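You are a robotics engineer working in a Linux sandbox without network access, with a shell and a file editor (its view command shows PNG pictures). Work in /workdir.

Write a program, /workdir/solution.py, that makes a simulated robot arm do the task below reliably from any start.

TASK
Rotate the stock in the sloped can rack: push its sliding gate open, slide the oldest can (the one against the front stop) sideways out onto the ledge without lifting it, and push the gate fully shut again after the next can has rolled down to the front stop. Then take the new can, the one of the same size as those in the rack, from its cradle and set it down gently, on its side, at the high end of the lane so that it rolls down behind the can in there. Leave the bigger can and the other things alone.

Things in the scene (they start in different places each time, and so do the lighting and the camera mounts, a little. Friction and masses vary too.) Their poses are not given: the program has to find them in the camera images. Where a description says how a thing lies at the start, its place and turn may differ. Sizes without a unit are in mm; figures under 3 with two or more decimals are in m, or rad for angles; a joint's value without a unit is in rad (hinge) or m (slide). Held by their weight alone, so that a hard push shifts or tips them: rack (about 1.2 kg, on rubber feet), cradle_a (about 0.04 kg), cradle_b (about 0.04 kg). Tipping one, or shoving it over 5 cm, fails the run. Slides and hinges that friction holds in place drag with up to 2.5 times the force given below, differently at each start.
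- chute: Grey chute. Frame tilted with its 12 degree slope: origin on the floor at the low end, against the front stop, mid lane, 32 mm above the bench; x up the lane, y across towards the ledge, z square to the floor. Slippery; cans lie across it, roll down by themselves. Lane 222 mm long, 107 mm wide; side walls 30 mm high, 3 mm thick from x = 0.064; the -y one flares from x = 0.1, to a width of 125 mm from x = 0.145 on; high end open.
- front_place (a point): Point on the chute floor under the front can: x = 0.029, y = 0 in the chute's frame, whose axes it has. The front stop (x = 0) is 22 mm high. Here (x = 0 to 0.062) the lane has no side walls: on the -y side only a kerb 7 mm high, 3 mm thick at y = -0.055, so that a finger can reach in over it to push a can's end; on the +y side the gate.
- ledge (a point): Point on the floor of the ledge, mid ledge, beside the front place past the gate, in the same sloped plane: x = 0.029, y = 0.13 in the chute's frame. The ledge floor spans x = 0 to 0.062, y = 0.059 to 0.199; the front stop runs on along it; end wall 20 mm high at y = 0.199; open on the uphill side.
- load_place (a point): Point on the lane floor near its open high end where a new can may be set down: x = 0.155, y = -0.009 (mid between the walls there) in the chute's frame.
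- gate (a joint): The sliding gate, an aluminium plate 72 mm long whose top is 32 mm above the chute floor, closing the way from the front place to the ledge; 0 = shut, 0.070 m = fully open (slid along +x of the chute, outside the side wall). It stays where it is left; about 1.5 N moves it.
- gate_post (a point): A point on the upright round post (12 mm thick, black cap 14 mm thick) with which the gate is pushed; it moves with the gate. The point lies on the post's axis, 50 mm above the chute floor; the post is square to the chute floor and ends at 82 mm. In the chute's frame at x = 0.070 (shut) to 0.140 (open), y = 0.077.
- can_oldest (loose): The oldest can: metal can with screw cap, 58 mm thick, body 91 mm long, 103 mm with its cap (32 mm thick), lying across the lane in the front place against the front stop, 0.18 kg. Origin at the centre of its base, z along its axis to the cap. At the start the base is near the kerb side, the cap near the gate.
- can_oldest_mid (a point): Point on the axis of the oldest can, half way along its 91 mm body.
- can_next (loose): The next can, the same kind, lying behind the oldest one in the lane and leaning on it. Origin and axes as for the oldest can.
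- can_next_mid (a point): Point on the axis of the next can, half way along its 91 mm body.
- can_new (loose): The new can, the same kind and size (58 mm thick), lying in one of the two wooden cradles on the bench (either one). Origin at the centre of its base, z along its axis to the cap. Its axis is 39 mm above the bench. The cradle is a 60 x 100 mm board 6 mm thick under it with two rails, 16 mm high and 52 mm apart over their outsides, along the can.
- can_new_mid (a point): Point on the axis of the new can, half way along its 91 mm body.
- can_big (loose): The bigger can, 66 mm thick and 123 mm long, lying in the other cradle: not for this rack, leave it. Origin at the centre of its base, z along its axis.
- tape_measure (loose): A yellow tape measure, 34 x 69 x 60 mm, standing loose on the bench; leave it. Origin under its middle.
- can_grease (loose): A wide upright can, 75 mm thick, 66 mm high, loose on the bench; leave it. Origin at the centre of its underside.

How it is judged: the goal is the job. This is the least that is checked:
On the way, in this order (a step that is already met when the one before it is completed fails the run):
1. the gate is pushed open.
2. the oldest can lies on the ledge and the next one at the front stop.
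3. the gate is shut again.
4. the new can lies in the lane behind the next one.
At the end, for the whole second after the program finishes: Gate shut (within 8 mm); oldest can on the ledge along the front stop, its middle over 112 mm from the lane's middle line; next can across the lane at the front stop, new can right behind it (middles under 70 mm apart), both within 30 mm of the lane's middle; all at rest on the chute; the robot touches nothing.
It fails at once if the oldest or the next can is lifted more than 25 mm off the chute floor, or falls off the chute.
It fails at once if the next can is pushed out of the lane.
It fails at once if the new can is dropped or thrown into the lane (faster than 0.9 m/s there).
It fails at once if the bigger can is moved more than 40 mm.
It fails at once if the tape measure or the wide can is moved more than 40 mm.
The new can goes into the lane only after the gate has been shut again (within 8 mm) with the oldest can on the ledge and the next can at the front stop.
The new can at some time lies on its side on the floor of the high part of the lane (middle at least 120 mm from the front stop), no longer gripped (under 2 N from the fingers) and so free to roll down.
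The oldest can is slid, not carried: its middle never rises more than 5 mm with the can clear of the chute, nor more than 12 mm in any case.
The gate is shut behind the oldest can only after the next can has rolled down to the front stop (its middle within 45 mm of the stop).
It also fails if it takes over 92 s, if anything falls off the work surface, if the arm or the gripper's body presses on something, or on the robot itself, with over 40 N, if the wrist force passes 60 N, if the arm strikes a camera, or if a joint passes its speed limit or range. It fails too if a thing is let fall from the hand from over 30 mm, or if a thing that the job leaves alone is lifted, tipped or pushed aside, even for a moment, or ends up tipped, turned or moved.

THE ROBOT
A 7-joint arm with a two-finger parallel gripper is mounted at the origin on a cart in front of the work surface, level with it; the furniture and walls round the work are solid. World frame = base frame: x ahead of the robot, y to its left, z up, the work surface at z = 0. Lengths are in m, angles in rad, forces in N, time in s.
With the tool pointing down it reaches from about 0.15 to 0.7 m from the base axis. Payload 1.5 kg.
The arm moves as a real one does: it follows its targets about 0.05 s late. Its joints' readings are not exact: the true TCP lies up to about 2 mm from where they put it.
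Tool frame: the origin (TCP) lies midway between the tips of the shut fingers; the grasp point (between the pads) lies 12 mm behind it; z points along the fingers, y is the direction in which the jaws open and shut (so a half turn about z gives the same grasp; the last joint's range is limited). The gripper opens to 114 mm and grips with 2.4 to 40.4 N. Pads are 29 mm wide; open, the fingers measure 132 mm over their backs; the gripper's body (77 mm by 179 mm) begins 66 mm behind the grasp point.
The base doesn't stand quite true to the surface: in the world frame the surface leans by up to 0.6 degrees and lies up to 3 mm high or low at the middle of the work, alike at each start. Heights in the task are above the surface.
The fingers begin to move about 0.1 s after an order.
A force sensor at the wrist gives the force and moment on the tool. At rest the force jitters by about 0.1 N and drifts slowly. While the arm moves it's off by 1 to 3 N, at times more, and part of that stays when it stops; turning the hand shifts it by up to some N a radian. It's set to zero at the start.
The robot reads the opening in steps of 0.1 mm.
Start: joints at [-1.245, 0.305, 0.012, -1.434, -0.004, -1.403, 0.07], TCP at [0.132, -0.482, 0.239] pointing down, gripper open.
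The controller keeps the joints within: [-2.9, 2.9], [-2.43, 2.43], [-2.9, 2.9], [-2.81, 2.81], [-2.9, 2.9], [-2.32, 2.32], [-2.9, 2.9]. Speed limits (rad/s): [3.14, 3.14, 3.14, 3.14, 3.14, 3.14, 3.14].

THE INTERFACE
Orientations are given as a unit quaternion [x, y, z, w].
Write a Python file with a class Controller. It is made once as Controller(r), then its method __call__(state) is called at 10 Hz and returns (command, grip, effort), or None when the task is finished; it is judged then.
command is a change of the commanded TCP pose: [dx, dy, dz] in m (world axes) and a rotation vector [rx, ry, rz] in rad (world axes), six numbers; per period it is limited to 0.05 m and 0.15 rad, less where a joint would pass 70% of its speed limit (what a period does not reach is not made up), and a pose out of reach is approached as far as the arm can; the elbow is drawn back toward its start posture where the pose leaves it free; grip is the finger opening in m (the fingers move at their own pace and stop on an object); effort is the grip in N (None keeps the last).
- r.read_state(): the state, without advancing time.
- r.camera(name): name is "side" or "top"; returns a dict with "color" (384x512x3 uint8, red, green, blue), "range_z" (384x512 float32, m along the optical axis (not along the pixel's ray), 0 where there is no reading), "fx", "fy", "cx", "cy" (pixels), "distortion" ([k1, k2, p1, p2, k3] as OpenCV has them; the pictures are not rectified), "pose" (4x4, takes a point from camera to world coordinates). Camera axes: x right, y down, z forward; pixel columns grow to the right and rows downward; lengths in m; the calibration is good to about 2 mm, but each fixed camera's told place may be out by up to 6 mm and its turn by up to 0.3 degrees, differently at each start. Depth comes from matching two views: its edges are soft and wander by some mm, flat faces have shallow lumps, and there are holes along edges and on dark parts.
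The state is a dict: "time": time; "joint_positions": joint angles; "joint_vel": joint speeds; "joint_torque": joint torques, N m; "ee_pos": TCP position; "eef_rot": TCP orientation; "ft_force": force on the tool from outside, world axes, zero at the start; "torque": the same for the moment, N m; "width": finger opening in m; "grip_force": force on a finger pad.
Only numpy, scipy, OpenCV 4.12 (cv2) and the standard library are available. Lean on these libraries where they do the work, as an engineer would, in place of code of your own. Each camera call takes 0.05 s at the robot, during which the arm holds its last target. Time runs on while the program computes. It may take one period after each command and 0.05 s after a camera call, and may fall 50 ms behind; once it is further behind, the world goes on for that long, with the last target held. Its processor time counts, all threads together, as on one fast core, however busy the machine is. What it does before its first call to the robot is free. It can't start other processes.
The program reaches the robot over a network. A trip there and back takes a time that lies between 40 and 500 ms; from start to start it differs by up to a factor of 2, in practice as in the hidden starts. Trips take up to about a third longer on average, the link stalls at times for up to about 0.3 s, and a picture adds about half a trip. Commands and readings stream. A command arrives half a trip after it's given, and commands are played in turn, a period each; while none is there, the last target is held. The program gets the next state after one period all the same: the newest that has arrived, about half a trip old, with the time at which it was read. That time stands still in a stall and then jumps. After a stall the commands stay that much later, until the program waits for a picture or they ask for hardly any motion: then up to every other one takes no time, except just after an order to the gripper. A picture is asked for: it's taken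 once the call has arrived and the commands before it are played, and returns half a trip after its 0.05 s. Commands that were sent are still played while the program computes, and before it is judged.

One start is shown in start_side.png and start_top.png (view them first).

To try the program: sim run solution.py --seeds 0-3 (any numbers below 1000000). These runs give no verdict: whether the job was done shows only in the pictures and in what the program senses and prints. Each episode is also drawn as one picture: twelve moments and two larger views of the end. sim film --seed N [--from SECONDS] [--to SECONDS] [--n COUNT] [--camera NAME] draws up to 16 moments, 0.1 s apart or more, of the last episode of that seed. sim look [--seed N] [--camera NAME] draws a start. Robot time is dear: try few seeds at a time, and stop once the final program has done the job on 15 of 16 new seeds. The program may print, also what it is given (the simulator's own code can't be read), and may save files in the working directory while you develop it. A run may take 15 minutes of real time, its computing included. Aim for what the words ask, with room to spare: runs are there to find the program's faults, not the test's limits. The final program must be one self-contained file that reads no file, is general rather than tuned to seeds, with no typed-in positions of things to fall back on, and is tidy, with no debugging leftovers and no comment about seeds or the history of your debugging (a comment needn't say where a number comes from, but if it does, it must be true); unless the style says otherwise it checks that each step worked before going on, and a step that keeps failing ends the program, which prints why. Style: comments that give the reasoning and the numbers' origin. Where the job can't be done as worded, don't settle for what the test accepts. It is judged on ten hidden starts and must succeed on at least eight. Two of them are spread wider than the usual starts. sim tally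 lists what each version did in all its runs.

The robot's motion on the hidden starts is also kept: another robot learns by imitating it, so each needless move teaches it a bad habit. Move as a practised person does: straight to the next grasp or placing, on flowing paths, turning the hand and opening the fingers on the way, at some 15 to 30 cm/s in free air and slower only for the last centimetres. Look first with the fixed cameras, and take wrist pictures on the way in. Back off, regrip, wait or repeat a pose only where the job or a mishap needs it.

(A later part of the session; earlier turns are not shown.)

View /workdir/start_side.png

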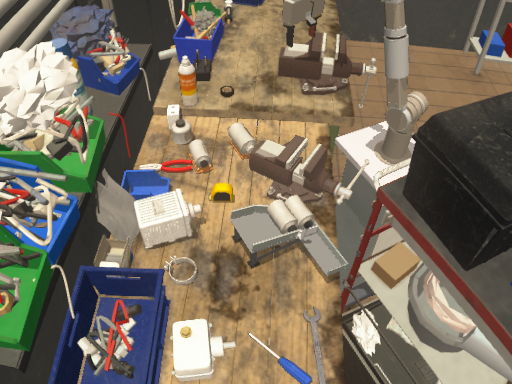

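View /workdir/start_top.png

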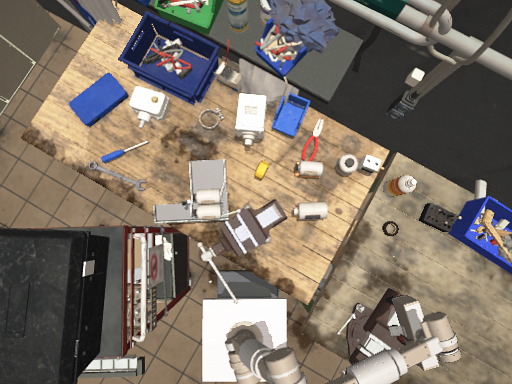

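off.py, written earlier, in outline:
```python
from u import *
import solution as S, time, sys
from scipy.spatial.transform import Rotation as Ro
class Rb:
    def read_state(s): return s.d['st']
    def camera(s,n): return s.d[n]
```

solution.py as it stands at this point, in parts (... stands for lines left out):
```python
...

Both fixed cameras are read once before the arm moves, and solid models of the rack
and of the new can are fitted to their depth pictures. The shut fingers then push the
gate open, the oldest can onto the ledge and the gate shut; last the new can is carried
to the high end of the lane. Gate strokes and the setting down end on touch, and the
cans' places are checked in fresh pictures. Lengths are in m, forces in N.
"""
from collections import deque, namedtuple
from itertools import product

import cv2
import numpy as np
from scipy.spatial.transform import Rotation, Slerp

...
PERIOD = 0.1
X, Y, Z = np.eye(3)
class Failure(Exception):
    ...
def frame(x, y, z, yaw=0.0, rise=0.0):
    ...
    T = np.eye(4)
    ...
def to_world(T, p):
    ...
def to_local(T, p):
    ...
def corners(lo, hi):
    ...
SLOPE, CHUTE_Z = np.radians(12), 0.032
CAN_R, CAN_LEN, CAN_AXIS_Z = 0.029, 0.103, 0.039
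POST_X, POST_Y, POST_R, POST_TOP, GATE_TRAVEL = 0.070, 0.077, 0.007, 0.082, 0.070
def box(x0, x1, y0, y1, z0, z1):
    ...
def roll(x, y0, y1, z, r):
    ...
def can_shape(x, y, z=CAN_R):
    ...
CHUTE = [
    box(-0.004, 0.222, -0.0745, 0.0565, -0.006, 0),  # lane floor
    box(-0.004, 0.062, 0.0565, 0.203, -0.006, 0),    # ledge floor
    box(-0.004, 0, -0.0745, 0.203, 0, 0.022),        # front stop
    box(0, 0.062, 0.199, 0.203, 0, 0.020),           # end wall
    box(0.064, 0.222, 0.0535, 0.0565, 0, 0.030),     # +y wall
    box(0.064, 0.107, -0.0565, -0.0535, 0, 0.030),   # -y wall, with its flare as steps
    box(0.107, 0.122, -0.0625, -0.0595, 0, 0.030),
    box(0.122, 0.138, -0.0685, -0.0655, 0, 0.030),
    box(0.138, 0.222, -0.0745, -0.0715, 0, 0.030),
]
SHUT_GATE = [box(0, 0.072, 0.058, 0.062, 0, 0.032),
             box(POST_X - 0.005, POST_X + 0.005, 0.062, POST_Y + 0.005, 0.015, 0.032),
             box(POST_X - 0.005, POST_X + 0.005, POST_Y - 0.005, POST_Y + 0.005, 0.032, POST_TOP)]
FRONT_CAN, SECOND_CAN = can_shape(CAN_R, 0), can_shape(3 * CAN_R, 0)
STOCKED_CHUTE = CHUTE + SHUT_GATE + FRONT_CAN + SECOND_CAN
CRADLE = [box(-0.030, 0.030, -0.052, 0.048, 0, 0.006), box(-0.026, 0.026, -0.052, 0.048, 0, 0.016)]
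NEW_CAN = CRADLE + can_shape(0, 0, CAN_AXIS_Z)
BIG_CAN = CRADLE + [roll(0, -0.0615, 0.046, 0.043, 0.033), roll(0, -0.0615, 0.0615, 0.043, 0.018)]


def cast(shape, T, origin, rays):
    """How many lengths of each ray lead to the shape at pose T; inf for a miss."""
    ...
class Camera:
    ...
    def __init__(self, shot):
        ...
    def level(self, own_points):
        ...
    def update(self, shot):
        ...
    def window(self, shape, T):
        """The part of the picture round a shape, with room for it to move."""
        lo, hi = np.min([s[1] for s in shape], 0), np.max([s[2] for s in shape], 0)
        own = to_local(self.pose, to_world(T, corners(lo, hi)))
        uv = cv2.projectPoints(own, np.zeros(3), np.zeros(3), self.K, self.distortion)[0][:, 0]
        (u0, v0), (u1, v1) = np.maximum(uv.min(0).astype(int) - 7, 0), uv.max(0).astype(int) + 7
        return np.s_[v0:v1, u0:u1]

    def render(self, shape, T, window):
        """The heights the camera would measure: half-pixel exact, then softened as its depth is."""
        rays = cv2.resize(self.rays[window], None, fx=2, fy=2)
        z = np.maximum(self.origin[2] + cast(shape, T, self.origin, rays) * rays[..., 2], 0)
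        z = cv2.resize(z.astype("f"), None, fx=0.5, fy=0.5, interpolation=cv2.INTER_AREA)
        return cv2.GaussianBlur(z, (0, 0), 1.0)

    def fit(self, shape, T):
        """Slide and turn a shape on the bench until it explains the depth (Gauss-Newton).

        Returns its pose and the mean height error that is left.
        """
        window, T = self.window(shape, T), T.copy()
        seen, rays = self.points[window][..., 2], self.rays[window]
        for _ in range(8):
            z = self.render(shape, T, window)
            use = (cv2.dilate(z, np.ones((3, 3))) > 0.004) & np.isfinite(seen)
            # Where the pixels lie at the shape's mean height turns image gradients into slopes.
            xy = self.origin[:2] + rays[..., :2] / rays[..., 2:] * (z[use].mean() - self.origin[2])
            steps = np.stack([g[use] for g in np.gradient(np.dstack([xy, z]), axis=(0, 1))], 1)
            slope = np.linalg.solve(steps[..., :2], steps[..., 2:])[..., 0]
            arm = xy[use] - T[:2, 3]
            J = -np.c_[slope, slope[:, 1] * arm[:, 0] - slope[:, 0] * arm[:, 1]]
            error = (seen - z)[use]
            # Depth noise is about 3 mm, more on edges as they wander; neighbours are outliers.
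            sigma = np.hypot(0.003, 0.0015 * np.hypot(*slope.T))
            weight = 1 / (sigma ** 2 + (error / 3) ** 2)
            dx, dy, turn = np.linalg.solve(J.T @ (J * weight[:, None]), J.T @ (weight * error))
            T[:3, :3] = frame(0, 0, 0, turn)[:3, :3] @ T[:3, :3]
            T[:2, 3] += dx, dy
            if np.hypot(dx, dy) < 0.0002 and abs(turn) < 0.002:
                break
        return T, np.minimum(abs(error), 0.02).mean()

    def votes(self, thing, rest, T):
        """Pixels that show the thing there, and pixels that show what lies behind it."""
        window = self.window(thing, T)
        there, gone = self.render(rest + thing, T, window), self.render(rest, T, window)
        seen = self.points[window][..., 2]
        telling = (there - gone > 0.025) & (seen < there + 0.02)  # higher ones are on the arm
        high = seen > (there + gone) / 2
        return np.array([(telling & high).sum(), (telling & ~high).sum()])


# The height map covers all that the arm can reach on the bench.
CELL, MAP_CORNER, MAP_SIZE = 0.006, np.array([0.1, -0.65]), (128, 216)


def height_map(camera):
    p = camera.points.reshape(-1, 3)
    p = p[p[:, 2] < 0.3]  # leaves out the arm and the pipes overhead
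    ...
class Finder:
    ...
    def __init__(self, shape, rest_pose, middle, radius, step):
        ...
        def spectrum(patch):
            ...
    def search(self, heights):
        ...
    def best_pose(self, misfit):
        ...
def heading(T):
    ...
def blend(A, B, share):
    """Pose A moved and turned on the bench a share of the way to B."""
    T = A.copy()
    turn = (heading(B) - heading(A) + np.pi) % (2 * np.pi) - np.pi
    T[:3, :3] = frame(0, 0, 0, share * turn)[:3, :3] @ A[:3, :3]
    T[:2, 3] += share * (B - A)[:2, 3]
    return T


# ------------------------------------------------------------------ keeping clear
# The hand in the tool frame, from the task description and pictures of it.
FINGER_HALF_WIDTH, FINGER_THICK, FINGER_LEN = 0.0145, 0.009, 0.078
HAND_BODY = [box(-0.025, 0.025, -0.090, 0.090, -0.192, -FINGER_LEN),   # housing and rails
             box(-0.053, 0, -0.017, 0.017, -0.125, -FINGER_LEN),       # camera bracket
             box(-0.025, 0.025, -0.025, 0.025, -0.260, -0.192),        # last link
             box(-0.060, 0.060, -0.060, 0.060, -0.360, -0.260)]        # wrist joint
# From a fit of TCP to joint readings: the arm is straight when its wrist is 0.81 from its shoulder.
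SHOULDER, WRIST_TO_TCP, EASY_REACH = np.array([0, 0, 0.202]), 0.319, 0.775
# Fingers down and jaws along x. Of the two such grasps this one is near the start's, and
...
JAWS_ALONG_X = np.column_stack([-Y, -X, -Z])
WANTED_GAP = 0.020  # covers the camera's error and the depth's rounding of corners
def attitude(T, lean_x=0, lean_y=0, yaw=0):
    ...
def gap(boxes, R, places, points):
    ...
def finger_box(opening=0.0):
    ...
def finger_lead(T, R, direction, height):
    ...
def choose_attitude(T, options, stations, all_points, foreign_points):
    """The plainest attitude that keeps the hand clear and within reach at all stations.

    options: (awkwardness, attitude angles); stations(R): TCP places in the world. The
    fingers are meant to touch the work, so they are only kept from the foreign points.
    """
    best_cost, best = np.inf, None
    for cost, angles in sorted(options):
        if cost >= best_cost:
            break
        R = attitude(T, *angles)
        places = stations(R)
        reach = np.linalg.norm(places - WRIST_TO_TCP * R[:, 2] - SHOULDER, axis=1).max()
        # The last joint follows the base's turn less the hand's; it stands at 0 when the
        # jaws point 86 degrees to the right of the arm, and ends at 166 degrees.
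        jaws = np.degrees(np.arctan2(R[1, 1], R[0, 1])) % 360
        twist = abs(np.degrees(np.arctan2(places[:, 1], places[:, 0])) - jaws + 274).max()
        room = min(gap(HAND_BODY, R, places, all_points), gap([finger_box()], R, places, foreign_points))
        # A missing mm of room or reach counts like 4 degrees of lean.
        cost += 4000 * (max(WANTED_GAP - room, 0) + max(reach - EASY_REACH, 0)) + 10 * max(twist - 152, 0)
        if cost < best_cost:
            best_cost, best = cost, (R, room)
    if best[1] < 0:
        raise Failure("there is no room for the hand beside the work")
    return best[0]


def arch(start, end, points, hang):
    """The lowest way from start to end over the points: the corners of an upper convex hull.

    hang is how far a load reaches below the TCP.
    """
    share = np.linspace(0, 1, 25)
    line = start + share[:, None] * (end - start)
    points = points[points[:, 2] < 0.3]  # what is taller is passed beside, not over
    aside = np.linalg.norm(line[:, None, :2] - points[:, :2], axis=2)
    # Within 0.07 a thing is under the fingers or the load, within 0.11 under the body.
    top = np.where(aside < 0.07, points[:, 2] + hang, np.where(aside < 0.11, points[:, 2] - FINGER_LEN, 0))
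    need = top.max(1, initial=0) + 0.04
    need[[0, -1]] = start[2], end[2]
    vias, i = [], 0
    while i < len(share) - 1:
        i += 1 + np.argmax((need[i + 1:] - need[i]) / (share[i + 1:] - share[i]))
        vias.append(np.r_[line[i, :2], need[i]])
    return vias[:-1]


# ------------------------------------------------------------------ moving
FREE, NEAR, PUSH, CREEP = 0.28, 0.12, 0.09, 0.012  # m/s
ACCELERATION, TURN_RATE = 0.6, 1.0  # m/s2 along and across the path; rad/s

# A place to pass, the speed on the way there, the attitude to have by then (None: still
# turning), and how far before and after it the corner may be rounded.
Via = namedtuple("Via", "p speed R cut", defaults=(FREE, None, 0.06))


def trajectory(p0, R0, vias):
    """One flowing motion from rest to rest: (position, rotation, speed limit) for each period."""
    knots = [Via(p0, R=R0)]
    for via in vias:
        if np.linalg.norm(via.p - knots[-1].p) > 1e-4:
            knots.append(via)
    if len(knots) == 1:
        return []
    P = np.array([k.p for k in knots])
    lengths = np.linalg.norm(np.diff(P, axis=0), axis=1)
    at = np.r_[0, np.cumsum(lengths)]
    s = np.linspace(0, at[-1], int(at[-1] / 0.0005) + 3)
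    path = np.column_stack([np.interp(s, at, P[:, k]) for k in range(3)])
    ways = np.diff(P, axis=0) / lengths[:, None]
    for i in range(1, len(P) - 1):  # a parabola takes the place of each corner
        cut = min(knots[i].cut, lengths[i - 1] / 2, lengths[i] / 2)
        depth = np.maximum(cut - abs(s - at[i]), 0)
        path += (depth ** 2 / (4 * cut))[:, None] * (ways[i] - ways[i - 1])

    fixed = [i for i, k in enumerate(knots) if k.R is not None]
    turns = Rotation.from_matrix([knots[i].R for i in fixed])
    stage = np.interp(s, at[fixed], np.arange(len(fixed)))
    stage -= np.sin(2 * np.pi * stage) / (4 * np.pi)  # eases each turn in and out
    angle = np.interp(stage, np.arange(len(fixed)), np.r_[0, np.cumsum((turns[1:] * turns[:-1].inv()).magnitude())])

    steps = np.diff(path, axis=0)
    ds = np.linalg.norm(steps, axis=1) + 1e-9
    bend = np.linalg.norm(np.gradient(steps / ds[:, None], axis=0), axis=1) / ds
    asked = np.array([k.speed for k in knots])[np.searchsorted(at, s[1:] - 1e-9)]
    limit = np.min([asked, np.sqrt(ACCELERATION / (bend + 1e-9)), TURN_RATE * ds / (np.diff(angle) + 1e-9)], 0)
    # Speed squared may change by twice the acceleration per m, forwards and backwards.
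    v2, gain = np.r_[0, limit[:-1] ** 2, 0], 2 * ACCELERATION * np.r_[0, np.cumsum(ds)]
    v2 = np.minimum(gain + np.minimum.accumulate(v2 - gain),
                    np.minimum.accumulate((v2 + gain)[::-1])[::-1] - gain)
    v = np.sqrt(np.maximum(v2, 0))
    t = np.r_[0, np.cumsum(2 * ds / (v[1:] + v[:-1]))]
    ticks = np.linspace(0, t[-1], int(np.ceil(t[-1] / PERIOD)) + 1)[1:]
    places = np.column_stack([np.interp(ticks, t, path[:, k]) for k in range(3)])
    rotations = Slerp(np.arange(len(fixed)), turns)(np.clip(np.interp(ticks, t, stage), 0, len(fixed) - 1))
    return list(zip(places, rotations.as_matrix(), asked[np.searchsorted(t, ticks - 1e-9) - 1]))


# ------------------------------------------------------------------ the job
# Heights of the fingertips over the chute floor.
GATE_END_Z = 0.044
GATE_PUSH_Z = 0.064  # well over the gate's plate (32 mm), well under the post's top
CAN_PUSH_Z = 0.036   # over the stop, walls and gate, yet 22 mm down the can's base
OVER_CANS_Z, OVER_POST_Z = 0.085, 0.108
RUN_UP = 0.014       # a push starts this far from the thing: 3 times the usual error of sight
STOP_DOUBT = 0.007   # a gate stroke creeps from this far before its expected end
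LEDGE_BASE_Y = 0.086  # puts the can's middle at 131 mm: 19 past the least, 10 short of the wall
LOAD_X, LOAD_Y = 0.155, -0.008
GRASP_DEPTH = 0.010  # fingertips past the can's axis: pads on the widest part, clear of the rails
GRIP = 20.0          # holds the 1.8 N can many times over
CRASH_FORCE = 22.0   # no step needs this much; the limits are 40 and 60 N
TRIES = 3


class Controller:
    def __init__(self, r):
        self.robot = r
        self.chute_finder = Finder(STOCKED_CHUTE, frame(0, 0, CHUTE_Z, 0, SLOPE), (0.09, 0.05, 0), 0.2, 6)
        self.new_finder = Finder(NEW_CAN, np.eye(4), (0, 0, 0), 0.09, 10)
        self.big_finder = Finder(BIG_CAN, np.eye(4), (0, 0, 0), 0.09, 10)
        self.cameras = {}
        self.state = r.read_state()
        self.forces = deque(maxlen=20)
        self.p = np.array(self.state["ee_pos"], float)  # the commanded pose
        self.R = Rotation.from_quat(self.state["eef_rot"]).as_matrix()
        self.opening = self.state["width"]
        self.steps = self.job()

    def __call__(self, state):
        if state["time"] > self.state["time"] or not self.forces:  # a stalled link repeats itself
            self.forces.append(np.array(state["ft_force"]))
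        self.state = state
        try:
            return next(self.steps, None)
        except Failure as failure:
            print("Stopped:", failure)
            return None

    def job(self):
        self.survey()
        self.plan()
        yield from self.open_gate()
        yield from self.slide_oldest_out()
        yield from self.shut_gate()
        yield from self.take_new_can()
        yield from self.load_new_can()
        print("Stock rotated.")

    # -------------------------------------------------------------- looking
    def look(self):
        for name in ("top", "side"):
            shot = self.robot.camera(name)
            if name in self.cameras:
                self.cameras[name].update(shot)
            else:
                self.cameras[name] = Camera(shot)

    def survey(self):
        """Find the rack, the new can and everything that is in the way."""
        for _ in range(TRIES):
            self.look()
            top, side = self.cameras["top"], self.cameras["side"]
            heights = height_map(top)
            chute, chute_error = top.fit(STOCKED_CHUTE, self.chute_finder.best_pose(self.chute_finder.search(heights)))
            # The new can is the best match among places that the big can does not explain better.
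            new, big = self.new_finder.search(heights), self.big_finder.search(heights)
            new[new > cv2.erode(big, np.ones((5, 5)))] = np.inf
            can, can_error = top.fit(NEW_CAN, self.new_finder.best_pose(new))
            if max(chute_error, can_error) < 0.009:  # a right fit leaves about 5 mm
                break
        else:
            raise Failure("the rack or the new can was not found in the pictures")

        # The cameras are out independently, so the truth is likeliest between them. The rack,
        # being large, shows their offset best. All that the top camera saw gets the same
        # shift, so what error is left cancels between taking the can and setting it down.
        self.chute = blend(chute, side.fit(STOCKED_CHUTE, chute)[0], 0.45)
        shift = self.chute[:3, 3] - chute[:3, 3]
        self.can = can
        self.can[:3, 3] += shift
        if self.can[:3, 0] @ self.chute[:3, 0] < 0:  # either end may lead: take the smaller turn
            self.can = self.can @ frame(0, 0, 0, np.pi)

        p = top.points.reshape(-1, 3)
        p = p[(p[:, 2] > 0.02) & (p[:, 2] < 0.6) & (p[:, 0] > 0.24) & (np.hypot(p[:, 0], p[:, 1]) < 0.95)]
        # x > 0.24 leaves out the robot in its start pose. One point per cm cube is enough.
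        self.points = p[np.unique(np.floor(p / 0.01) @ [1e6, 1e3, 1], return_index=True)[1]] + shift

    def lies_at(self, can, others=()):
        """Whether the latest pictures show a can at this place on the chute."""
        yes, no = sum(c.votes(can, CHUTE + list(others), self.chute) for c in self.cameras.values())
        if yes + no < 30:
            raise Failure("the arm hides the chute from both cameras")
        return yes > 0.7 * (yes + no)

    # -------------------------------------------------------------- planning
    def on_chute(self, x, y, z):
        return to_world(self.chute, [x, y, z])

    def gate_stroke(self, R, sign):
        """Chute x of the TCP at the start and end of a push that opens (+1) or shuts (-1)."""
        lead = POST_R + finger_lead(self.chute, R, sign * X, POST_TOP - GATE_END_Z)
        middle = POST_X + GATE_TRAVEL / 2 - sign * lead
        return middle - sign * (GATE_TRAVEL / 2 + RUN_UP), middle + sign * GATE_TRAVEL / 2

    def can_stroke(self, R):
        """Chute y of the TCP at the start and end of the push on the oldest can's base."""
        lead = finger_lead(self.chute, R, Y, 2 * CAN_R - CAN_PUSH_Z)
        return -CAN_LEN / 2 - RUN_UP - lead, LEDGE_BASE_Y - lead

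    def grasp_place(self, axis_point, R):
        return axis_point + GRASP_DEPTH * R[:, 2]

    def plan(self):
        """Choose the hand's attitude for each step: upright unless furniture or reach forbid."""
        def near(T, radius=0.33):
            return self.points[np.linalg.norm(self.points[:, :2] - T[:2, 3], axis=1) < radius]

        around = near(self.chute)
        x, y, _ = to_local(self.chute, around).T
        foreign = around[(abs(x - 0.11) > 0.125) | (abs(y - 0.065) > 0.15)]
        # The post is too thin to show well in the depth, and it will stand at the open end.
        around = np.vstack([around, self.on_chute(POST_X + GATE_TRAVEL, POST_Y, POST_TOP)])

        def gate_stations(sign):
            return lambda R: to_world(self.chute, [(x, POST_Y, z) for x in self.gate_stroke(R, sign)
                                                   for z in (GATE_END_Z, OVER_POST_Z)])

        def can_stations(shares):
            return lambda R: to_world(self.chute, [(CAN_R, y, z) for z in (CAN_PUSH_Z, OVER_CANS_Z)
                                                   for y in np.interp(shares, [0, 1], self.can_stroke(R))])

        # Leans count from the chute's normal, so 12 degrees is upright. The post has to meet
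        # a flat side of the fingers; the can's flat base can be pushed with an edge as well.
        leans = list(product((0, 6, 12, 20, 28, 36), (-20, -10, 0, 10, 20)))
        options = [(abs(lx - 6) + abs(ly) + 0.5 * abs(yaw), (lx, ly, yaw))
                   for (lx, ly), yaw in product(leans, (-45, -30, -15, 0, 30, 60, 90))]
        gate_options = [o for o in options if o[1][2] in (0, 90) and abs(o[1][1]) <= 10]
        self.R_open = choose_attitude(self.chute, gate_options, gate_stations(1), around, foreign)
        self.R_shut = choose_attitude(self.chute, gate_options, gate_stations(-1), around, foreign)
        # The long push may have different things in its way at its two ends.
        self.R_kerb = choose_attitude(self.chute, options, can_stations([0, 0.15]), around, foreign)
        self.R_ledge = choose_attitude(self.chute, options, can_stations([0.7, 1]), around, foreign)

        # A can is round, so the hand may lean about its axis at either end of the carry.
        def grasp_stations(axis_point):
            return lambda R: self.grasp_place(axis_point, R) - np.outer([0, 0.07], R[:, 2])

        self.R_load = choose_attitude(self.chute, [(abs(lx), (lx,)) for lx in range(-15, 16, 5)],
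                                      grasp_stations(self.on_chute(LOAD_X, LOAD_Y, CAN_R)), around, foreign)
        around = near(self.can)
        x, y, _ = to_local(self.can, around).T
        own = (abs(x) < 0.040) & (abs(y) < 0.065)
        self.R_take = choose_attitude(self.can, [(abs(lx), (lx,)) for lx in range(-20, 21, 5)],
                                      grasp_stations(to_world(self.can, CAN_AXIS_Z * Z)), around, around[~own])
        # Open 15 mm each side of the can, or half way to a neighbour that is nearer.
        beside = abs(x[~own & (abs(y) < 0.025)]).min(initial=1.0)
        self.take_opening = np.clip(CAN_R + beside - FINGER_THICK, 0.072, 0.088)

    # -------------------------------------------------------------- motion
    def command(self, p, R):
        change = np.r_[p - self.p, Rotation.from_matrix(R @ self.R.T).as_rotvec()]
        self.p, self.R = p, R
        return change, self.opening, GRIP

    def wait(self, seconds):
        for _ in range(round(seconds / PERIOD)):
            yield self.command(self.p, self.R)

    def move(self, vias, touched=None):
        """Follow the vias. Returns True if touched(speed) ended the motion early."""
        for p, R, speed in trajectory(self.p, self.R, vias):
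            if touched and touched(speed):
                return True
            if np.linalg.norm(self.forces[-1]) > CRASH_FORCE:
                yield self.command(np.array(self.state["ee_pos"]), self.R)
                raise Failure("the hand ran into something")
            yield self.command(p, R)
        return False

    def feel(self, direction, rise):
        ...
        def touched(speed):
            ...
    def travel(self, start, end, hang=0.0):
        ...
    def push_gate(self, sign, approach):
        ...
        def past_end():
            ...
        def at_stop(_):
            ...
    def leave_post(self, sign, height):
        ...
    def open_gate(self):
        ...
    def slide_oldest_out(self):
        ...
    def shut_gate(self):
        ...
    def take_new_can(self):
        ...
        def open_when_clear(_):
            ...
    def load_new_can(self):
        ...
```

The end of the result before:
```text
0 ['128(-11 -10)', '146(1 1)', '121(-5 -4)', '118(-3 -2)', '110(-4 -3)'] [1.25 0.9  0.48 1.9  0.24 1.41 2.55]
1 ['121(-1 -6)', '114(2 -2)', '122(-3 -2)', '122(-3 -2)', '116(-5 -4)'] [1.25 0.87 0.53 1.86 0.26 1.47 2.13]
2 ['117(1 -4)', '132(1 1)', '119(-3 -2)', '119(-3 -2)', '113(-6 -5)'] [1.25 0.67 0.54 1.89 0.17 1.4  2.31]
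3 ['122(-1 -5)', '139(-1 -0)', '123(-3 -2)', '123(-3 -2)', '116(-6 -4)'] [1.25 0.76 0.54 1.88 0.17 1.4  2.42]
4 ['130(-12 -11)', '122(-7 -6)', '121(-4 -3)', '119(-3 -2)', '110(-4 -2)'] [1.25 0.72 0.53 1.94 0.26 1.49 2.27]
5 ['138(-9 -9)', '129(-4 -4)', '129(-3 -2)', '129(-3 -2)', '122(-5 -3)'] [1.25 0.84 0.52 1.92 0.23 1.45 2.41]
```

```bash
cd /workdir; python3 - <<'E'
s=open('solution.py').read()
def rep(a,b):
    global s
    assert s.count(a)==1,(s.count(a),a); s=s.replace(a,b)
def between(a,b,new):
    global s
    i=s.index(a);j=s.index(b,i) if b else len(s);s=s[:i]+new+s[j:]

between("SHUT_GATE = [","CRADLE = [",'''

def gate_shape(slide):
    """Plate, bracket and post."""
    x = POST_X + slide
    return [box(slide, slide + 0.072, 0.058, 0.062, 0, 0.032),
            box(x - 0.005, x + 0.005, 0.062, POST_Y + 0.005, 0.015, 0.032),
            box(x - 0.005, x + 0.005, POST_Y - 0.005, POST_Y + 0.005, 0.032, POST_TOP)]


FRONT_X, SECOND_X = CAN_R, 3 * CAN_R  # where the axes of the first two cans rest
STOCKED_CHUTE = CHUTE + gate_shape(0) + can_shape(FRONT_X, 0) + can_shape(SECOND_X, 0)
''')
rep("0.030),\n]\n\n\ndef gate","0.030),\n]\n\n\ndef gate")
between("    def render(","    def fit(",'''    def render(self, shape, T, window, background=0.0, sharp=False):
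        """The heights the camera would measure: half-pixel exact, then softened as its depth is.

        A sharp rendering can serve as the background of others.
        """
        rays = cv2.resize(self.rays[window], None, fx=2, fy=2)
        z = np.maximum(self.origin[2] + cast(shape, T, self.origin, rays) * rays[..., 2], background)
        if sharp:
            return z
        z = cv2.resize(z.astype("f"), None, fx=0.5, fy=0.5, interpolation=cv2.INTER_AREA)
        return cv2.GaussianBlur(z, (0, 0), 1.0)

    def heights(self, window):
        """Measured heights, without the arm and its blurred rim: nothing sought is over 0.15 high."""
        z = self.points[window][..., 2]
        tall = cv2.dilate((z > 0.15).astype(np.uint8), np.ones((5, 5)))
        return np.where(tall, np.nan, z)

''')
rep("seen, rays = self.points[window][..., 2], self.rays[window]","seen, rays = self.heights(window), self.rays[window]")
rep('''np.isfinite(seen)
''','''np.isfinite(seen)
            if use.sum() < 50:
                return T, np.inf
''')
between("    def votes(","# The height map covers",'''    def misfits(self, guesses, rest, T):
        """How badly each guessed shape, set among the rest, explains the depth."""
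        window = self.window(sum(guesses, []), T)
        seen, background = self.heights(window), self.render(rest, T, window, sharp=True)
        return np.array([np.nansum(np.minimum(abs(seen - self.render(g, T, window, background)), 0.02))
                         for g in guesses])


''')
rep("0.0145, 0.009, 0.078","0.0145, 0.009, 0.089")
rep("-0.125, -FINGER_LEN),       # camera","-0.125, -0.078),            # camera")
rep('''        reach = np.linalg.norm(places - WRIST_TO_TCP * R[:, 2] - SHOULDER, axis=1).max()
''','''        wrist = places - WRIST_TO_TCP * R[:, 2]
        reach = np.linalg.norm(wrist - SHOULDER, axis=1).max()
''')
rep("np.arctan2(places[:, 1], places[:, 0])","np.arctan2(wrist[:, 1], wrist[:, 0])")
between("    need = top.max(1","# ------------------------------------------------------------------ moving",'''    need = top.max(1, initial=0) + 0.045  # rounding the corners takes about 0.015 of this
    need[[0, -1]] = start[2], end[2]
    hull = [0]
    while hull[-1] < len(share) - 1:
        i = hull[-1]
        hull.append(i + 1 + np.argmax((need[i + 1:] - need[i]) / (share[i + 1:] - share[i])))
    # Fewer corners can be rounded more widely, so that the hand need not slow down at them.
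    length = np.linalg.norm((end - start)[:2]) + 1e-6
    profile = cv2.approxPolyDP(np.c_[share[hull] * length, need[hull]].astype("f"), 0.006, False)[1:-1, 0]
    return [np.r_[(start + s / length * (end - start))[:2], z] for s, z in profile]


''')
between("# Heights of the fingertips","class Controller",'''# Heights of the fingertips over the chute floor.
# The gate can drag about as hard as the rack's feet hold. So the fingers wipe down the post
# as they push: their friction presses the feet on the bench. They stay over the plate (32 mm).
GATE_START_Z, GATE_END_Z = 0.064, 0.044
CAN_PUSH_Z = 0.036    # over the stop, walls and gate, yet 22 mm down the can's base
OVER_CANS_Z, OVER_POST_Z = 0.085, 0.108  # some 25 mm over their tops
RUN_UP = 0.014        # a push starts this far from the thing, well over the error of sight
DOUBT = 0.007         # the hand creeps within this distance of an expected touch
LEDGE_BASE_Y = 0.086  # puts the can's middle at 131 mm: 19 past the least, 10 short of the wall
LEDGE_CAN = can_shape(FRONT_X, LEDGE_BASE_Y + CAN_LEN / 2)
LOAD_X, LOAD_Y = 0.155, -0.008  # the load place: 10 mm to spare at either end of the can
GRASP_DEPTH = 0.010   # fingertips past the can's axis: pads on the widest part, clear of the rails
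GRIP = 20.0           # holds the 1.8 N can many times over
CRASH_FORCE = 22.0    # twice what a step needs, half the 40 N that is allowed
LAG = 0.4             # s from a command to its showing in the state, after a stall of the link
TRIES = 3


''')
rep("        self.cameras = {}\n","        self.cameras = {}\n        # Found by survey() and plan().\n        self.chute = self.can = self.shift = self.points = self.take_opening = None\n        self.R_open = self.R_kerb = self.R_ledge = self.R_shut = self.R_take = self.R_load = None\n")
rep("        self.forces = deque(maxlen=20)\n","")
rep('''        if state["time"] > self.state["time"] or not self.forces:  # a stalled link repeats itself
            self.forces.append(np.array(state["ft_force"]))
''','')
rep("deque, namedtuple","namedtuple")
between("    def survey(self)","    # -------------------------------------------------------------- planning",'''    def find_new_can(self, heights):
        """The best match among the places that the big can does not explain better."""
        new, big = self.new_finder.search(heights), self.big_finder.search(heights)
        new[new > cv2.erode(big, np.ones((5, 5)))] = np.inf
        return self.cameras["top"].fit(NEW_CAN, self.new_finder.best_pose(new))

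    def note_can(self, seen):
        self.can = seen.copy()
        self.can[:3, 3] += self.shift
        if self.can[:3, 0] @ self.chute[:3, 0] < 0:  # either end may lead: take the smaller turn
            self.can = self.can @ frame(0, 0, 0, np.pi)

    def survey(self):
        """Find the rack, the new can and everything that is in the way."""
        for _ in range(TRIES):
            self.look()
            top, side = self.cameras["top"], self.cameras["side"]
            heights = height_map(top)
            rough = self.chute_finder.best_pose(self.chute_finder.search(heights))
            chute, chute_error = top.fit(STOCKED_CHUTE, rough)
            can, can_error = self.find_new_can(heights)
            if max(chute_error, can_error) < GOOD_FIT:
                break
        else:
            raise Failure("the rack or the new can was not found in the pictures")

        # The cameras are out independently, so the truth is likeliest between them. The rack,
        # being large, shows their offset best. All that the top camera saw gets the same
        # shift, so what error is left cancels between taking the can and setting it down.
        from_side, error = side.fit(STOCKED_CHUTE, chute)
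        self.chute = blend(chute, from_side, 0.45 if error < GOOD_FIT else 0.0)
        self.shift = self.chute[:3, 3] - chute[:3, 3]
        self.note_can(can)

        p = top.points.reshape(-1, 3)
        p = p[(p[:, 2] > 0.02) & (p[:, 2] < 0.6) & (p[:, 0] > 0.24) & (np.hypot(p[:, 0], p[:, 1]) < 0.95)]
        # x > 0.24 leaves out the robot in its start pose. One point per cm cube is enough.
        self.points = p[np.unique(np.floor(p / 0.01) @ [1e6, 1e3, 1], return_index=True)[1]] + self.shift

    def likeliest(self, values, shape_of, rest=()):
        """The value whose shape on the chute best explains the latest pictures; None if none does."""
        guesses = [shape_of(value) for value in values] + [[]]
        misfit = sum(camera.misfits(guesses, CHUTE + list(rest), self.chute_seen_by(name))
                     for name, camera in self.cameras.items())
        return [*values, None][misfit.argmin()]

    def chute_seen_by(self, name):
        """The chute's pose with that camera's own offset, as found in survey()."""
        T = self.chute.copy()
        T[:3, 3] += self.shift * (-1 if name == "top" else (1 - SIDE_SHARE) / SIDE_SHARE)
        return T

    def follow_chute(self, contents):
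        """Take up any shift of the rack that the latest pictures show."""
        moves = []
        for name, camera in self.cameras.items():
            before = self.chute_seen_by(name)
            after, error = camera.fit(CHUTE + contents, before)
            if error < GOOD_FIT:
                moves.append(after @ np.linalg.inv(before) @ self.chute)
        if not moves:
            raise Failure("the rack is no longer where it was")
        self.chute = blend(moves[0], moves[-1], 0.5)

    def oldest_middle(self):
        """Chute y of the middle of the oldest can's body if it is past the gate, else None."""
        base = self.likeliest(np.arange(0.046, 0.1, 0.005), lambda y: can_shape(FRONT_X, y + CAN_LEN / 2))
        return None if base is None else base + 0.0455

    def lane_can(self, first_x, rest):
        """Chute x of the can that belongs at first_x, or None if none lies there or above."""
        return self.likeliest(first_x + np.array([0, 0.012, 0.025, 0.04, 0.06, 0.08]),
                              lambda x: can_shape(x, 0), rest)

''')
rep("0.45 if error","SIDE_SHARE if error")
rep("# The height map covers","GOOD_FIT = 0.009  # mean height error; a right fit leaves about 0.005\nSIDE_SHARE = 0.45  # the side camera's say: its slanting view makes it a little less exact\n# The height map covers")
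between("    def plan(self)","    # -------------------------------------------------------------- motion",'''    def points_near(self, T):
        return self.points[np.linalg.norm(self.points[:, :2] - T[:2, 3], axis=1) < 0.33]

    def grasp_stations(self, axis_point):
        return lambda R: self.grasp_place(axis_point, R) - np.outer([0, 0.07], R[:, 2])

    def plan(self):
        """Choose the hand's attitudes at the rack: about upright unless furniture or reach forbid."""
        around = self.points_near(self.chute)
        x, y, _ = to_local(self.chute, around).T
        foreign = around[(abs(x - 0.11) > 0.125) | (abs(y - 0.065) > 0.15)]
        # The post is too thin to show well in the depth, and it will stand at the open end.
        around = np.vstack([around, self.on_chute(POST_X + GATE_TRAVEL, POST_Y, POST_TOP)])

        def choose(options, stations):
            return choose_attitude(self.chute, options, stations, around, foreign)

        def options(*angles):
            # Leans count from the chute's normal: 0 is square to it and 12 degrees is upright.
            return [(abs(lx - 6) + abs(ly) + 0.5 * abs(yaw), (lx, ly, yaw)) for lx, ly, yaw in product(*angles)]

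        def gate_stations(sign):
            return lambda R: to_world(self.chute, [(x, POST_Y, z) for x in self.gate_stroke(R, sign)
                                                   for z in (GATE_END_Z, OVER_POST_Z + 0.02)])

        def can_stations(shares):
            return lambda R: to_world(self.chute, [(FRONT_X, y, z) for z in (CAN_PUSH_Z, OVER_CANS_Z)
                                                   for y in np.interp(shares, [0, 1], self.can_stroke(R))])

        # The post has to meet a flat side of the fingers, not so slanted that the wipe wedges.
        at_post = options((0, 6, 12, 18), (-20, -10, 0, 10), (0, 90))
        self.R_open, self.R_shut = choose(at_post, gate_stations(1)), choose(at_post, gate_stations(-1))
        # The can's flat base takes an edge as well, and the long push may have different
        # things in its way at its two ends.
        at_can = options((0, 6, 12, 20, 28, 36), (-20, -10, 0, 10, 20), (-45, -30, -15, 0, 30, 60, 90))
        self.R_kerb = choose(at_can, can_stations([0, TURN_FROM]))
        self.R_ledge = choose(at_can, can_stations([TURN_TO, 1]))
        # A can is round, so the hand may lean about its axis at either end of the carry.
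        self.R_load = choose([(abs(lx), (lx,)) for lx in range(-15, 16, 5)],
                             self.grasp_stations(self.on_chute(LOAD_X, LOAD_Y, CAN_R)))
        self.plan_grasp()

    def plan_grasp(self):
        around = self.points_near(self.can)
        x, y, _ = to_local(self.can, around).T
        own = (abs(x) < 0.040) & (abs(y) < 0.065)
        self.R_take = choose_attitude(self.can, [(abs(lx), (lx,)) for lx in range(-20, 21, 5)],
                                      self.grasp_stations(to_world(self.can, CAN_AXIS_Z * Z)),
                                      around, around[~own])
        # Open 15 mm each side of the can, or half way to a neighbour that is nearer.
        beside = abs(x[~own & (abs(y) < 0.025)]).min(initial=1.0)
        self.take_opening = np.clip(CAN_R + beside - FINGER_THICK, 0.072, 0.088)

''')
rep("LEDGE_CAN =","TURN_FROM, TURN_TO = 0.1, 0.7  # the part of that push in which the hand may turn\nLEDGE_CAN =")
between("    def move(self",None,'''    def move(self, vias, watch=None):
        """Follow the vias. watch() is called each period; it ends the motion by returning True."""
        for p, R in trajectory(self.p, self.R, vias):
            if watch and watch():
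                return True
            if np.linalg.norm(self.state["ft_force"]) > CRASH_FORCE:
                yield self.command(np.array(self.state["ee_pos"]), self.R)
                raise Failure("the hand ran into something")
            yield self.command(p, R)
        return False

    def wait_for(self, test, seconds):
        for _ in range(round(seconds / PERIOD)):
            if test():
                return True
            yield from self.wait(PERIOD)
        return test()

    def move_to_touch(self, vias, touched):
        return (yield from self.move(vias, touched)) or (yield from self.wait_for(touched, LAG))

    def travel(self, start, end, hang=0.0):
        return [Via(p, cut=0.1) for p in arch(start, end, self.points, hang)]

    def leave_post(self, sign, height):
        """Vias that ease off the post after a push, and rise."""
        x, y, z = to_local(self.chute, self.p) - sign * RUN_UP * X
        return [Via(self.on_chute(x, y, z + 0.003), NEAR, self.R),
                Via(self.on_chute(x, y, max(z + 0.003, height)), FREE, self.R)]

    def come_to_post(self, sign):
        """Vias from above the post to the start of a push."""
        R = self.R_open if sign > 0 else self.R_shut
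        start, _ = self.gate_stroke(R, sign)
        return [Via(self.on_chute(start, POST_Y, OVER_POST_Z + 0.015), FREE, R, 0.03),
                Via(self.on_chute(start, POST_Y, GATE_START_Z), NEAR, R, 0.012)]

    # -------------------------------------------------------------- steps
    def stroke_gate(self, sign, approach):
        """One push on the post. True if it ended on the stop, where that was expected.

        The pad force tells: unlike the wrist's it is steady to 0.1 N while the gate slides.
        """
        R = self.R_open if sign > 0 else self.R_shut
        _, end = self.gate_stroke(R, sign)
        drag = []

        def to_go():
            return sign * (end - to_local(self.chute, self.state["ee_pos"])[0])

        def blocked():
            pad = self.state["grip_force"]
            # Early on only a jam is looked for, and the bump of meeting the post is let pass.
            rise = 0.4 if to_go() < 1.5 * DOUBT else 0.9
            if len(drag) >= 3 and pad > np.median(drag) + rise:
                return True
            if pad > 0.3:
                drag.append(pad)
            return False

        felt = yield from self.move_to_touch(approach + [
            Via(self.on_chute(end - sign * DOUBT, POST_Y, GATE_END_Z + 0.006), PUSH, R, 0.002),
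            Via(self.on_chute(end + sign * 1.5 * DOUBT, POST_Y, GATE_END_Z), CREEP, R)], blocked)
        return felt and abs(to_go()) < 1.5 * DOUBT

    def push_gate(self, sign, approach, contents):
        """Push the gate open (+1) or shut (-1). Without a clear touch, look and push again."""
        goal = GATE_TRAVEL * (sign > 0)
        for _ in range(TRIES):
            if (yield from self.stroke_gate(sign, approach)):
                return
            # The finger may have missed the post, or the rack may have slid instead of the gate.
            yield from self.move(self.leave_post(sign, OVER_POST_Z + 0.05))
            self.look()
            self.follow_chute(contents)
            slide = self.likeliest(np.linspace(0, GATE_TRAVEL, 15), gate_shape, contents)
            if slide is not None and abs(slide - goal) < 0.002:
                return
            approach = self.come_to_post(sign)
        raise Failure("the gate does not " + ("open" if sign > 0 else "shut"))

    def open_gate(self):
        self.opening = 0.0
        down = self.come_to_post(1)
        yield from self.push_gate(1, self.travel(self.p, down[0].p) + down,
                                  can_shape(FRONT_X, 0) + can_shape(SECOND_X, 0))

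    def slide_oldest_out(self):
        """Push the oldest can onto the ledge; ends behind the post, ready to shut the gate."""
        start, end = self.can_stroke(self.R_kerb)[0], self.can_stroke(self.R_ledge)[1]
        leave = self.leave_post(1, OVER_CANS_Z)

        def along(share, z=CAN_PUSH_Z):
            return self.on_chute(FRONT_X, start + share * (end - start), z)

        def jammed():
            return self.state["grip_force"] > 1.5 and to_local(self.chute, self.state["ee_pos"])[0] < 2 * CAN_R

        for _ in range(TRIES):
            # Sliding shows as 0.1 to 0.3 N on the pad; at ten times that the rack would move.
            if (yield from self.move(leave + [
                    Via(along(0, OVER_CANS_Z + 0.01), FREE, self.R_kerb, 0.03),
                    Via(along(0), NEAR, self.R_kerb, 0.010),
                    Via(along(TURN_FROM), PUSH, self.R_kerb),
                    Via(along(TURN_TO), PUSH, self.R_ledge),
                    Via(along(1), PUSH, self.R_ledge)], jammed)):
                self.p, ahead = np.array(self.state["ee_pos"]), self.p
                yield np.r_[self.p - ahead, 0, 0, 0], self.opening, GRIP
            x, y, _ = to_local(self.chute, self.p)
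            yield from self.move([Via(self.on_chute(x, y - 0.003, OVER_POST_Z), FREE, self.R, 0.03)]
                                 + self.come_to_post(-1))
            self.look()
            middle = self.oldest_middle()
            if middle is not None:
                break
            self.follow_chute(can_shape(FRONT_X, 0) + can_shape(SECOND_X, 0))
            leave = self.leave_post(0, OVER_POST_Z)
        if middle is None or middle < 0.115:
            raise Failure("the oldest can does not go all the way onto the ledge")
        yield from self.await_can("next", FRONT_X, [])

    def await_can(self, name, x, rest):
        """Check in the latest pictures that a can has rolled down to x; give it time if not."""
        for _ in range(TRIES):
            if self.lane_can(x, rest) == x:
                return
            yield from self.wait(0.7)
            self.look()
        raise Failure(f"the {name} can has not rolled down to its place")

    def shut_gate(self):
        yield from self.push_gate(-1, [], can_shape(FRONT_X, 0) + LEDGE_CAN)

    def holds_can(self):
        """The big can would keep the fingers 8 mm further apart."""
        return self.state["grip_force"] > GRIP / 2 and abs(self.state["width"] - 2 * CAN_R) < 0.004

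    def take_new_can(self):
        def open_when_clear():
            if to_local(self.chute, self.p)[2] > OVER_POST_Z - 0.01:
                self.opening = self.take_opening

        leave = self.leave_post(-1, OVER_POST_Z)
        over_rack = leave[-1].p
        for _ in range(TRIES):
            R = self.R_take
            grasp = self.grasp_place(to_world(self.can, CAN_AXIS_Z * Z), R)
            above = grasp - 0.09 * R[:, 2]
            yield from self.move(leave + self.travel(over_rack, above)
                                 + [Via(above, FREE, R, 0.035), Via(grasp, NEAR, R)], open_when_clear)
            self.opening = 0.0
            if (yield from self.wait_for(self.holds_can, 1.5)):
                return
            # Let go, clear the top camera's view and find the can afresh.
            self.opening = self.take_opening
            yield from self.wait_for(lambda: self.state["width"] > self.take_opening - 0.003, 1.5)
            yield from self.move([Via(above, NEAR, R, 0.035)] + self.travel(above, over_rack)
                                 + [Via(over_rack, FREE, self.R_shut)])
            self.look()
            can, error = self.find_new_can(height_map(self.cameras["top"]))
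            if error > GOOD_FIT:
                raise Failure("the new can is no longer in its cradle")
            self.note_can(can)
            self.plan_grasp()
            leave = []
        raise Failure("the new can cannot be gripped")

    def load_new_can(self):
        R, up = self.R_load, self.chute[:3, 2]
        lifted = self.p - 0.06 * self.R[:, 2]
        place = self.grasp_place(self.on_chute(LOAD_X, LOAD_Y, CAN_R), R)
        above = place + 0.075 * up
        support = []

        def landed():
            if self.state["width"] < 2 * CAN_R - 0.01:
                raise Failure("the new can slipped out of the hand")
            # The last readings of the descent give the sensor's offset with the can's weight.
            force = self.state["ft_force"] @ up
            if (self.state["ee_pos"] - place) @ up < DOUBT + 0.001 and force > np.median(support[-6:]) + 2.0:
                return True
            support.append(force)
            return False

        if not (yield from self.move_to_touch(
                [Via(lifted, FREE, self.R, 0.03)] + self.travel(lifted, above, CAN_R - GRASP_DEPTH)
                + [Via(above, FREE, R, 0.03), Via(place + DOUBT * up, NEAR, R),
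                   Via(place - 1.5 * DOUBT * up, CREEP, R)], landed)):
            raise Failure("the lane's floor was not felt under the new can")
        # Open only a little: the can rests on the lower finger, and rolls as that rises away.
        self.opening = 2 * CAN_R + 0.014
        if not (yield from self.wait_for(lambda: self.state["width"] > 2 * CAN_R + 0.006, 2.0)):
            raise Failure("the fingers do not let go of the new can")
        yield from self.move([Via(self.p + 0.05 * up, NEAR, R), Via(self.p + 0.12 * up, FREE, R)])
        self.look()
        yield from self.await_can("new", SECOND_X, can_shape(FRONT_X, 0))
''')
rep("(position, rotation, speed limit)","(position, rotation)")
rep("return list(zip(places, rotations.as_matrix(), asked[np.searchsorted(t, ticks - 1e-9) - 1]))","return list(zip(places, rotations.as_matrix()))")
open('solution.py','w').write(s)
E
cat > ck.py <<'E'
from off import *
for i in range(6):
    d=load(i);rb.d=d;c.cameras={};c.survey();T0=c.chute.copy();sh=d['shots'];out=[]
    F=S.can_shape(.029,0)
    for k in range(0,len(sh),2):
        for n,s in sh[k:k+2]: c.cameras[n].update(s)
        cont=F+(S.LEDGE_CAN if k else [])+(S.can_shape(.087,0) if k!=2 else [])
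        c.chute=T0;t=time.process_time();o=c.oldest_middle();a=c.lane_can(.029,[]);t=time.process_time()-t;b=c.lane_can(.087,F);g=c.likeliest(np.linspace(0,.07,15),S.gate_shape,cont)
        c.follow_chute(cont);D=np.linalg.inv(T0)@c.chute
        out.append(str([None if v is None else round(float(v)*1e3) for v in(o,a,b,g)])+str(np.r_[D[:2,3]*1e3,np.degrees(S.heading(D))]))
    print(i,*out,round(t,3))
E
python3 ck.py
```

```text
0 [None, 89, 87, 0][-0.1  0.3 -0. ] [136, 29, None, 70][0.4 1.2 0.1] [131, 89, 87, 5][-0.5 -0.1 -0.3] 0.015
1 [None, 89, 87, 5][-0.2  0.2 -0. ] [141, 29, None, 70][-0.8  3.4 -0.4] [141, 29, 87, 0][-0.9  1.7  0.1] 0.017
2 [None, 89, 87, 0][-0.1  0.1 -0. ] [136, 29, None, 70][ 2.1  3.2 -0.9] [131, 89, 87, 0][ 1.8  1.3 -0.5] 0.016
3 [None, 89, 87, 5][-0.2  0.5 -0.1] [136, 29, None, 70][-0.5  3.5 -0.9] [136, 89, 87, 0][-0.5  1.2 -0.2] 0.016
4 [None, 89, 87, 0][-0.1  0.1  0. ] [136, 29, None, 70][ 0.5  2.4 -0.3] [131, 29, 87, 0][-0.6  1.3 -0.5] 0.016
5 [None, 29, 87, 5][-0.3  0.6 -0.1] [131, 29, None, 70][-0.1  0.5  0.2] [131, 89, 87, 0][-1.5  1.4 -0.4] 0.017
```

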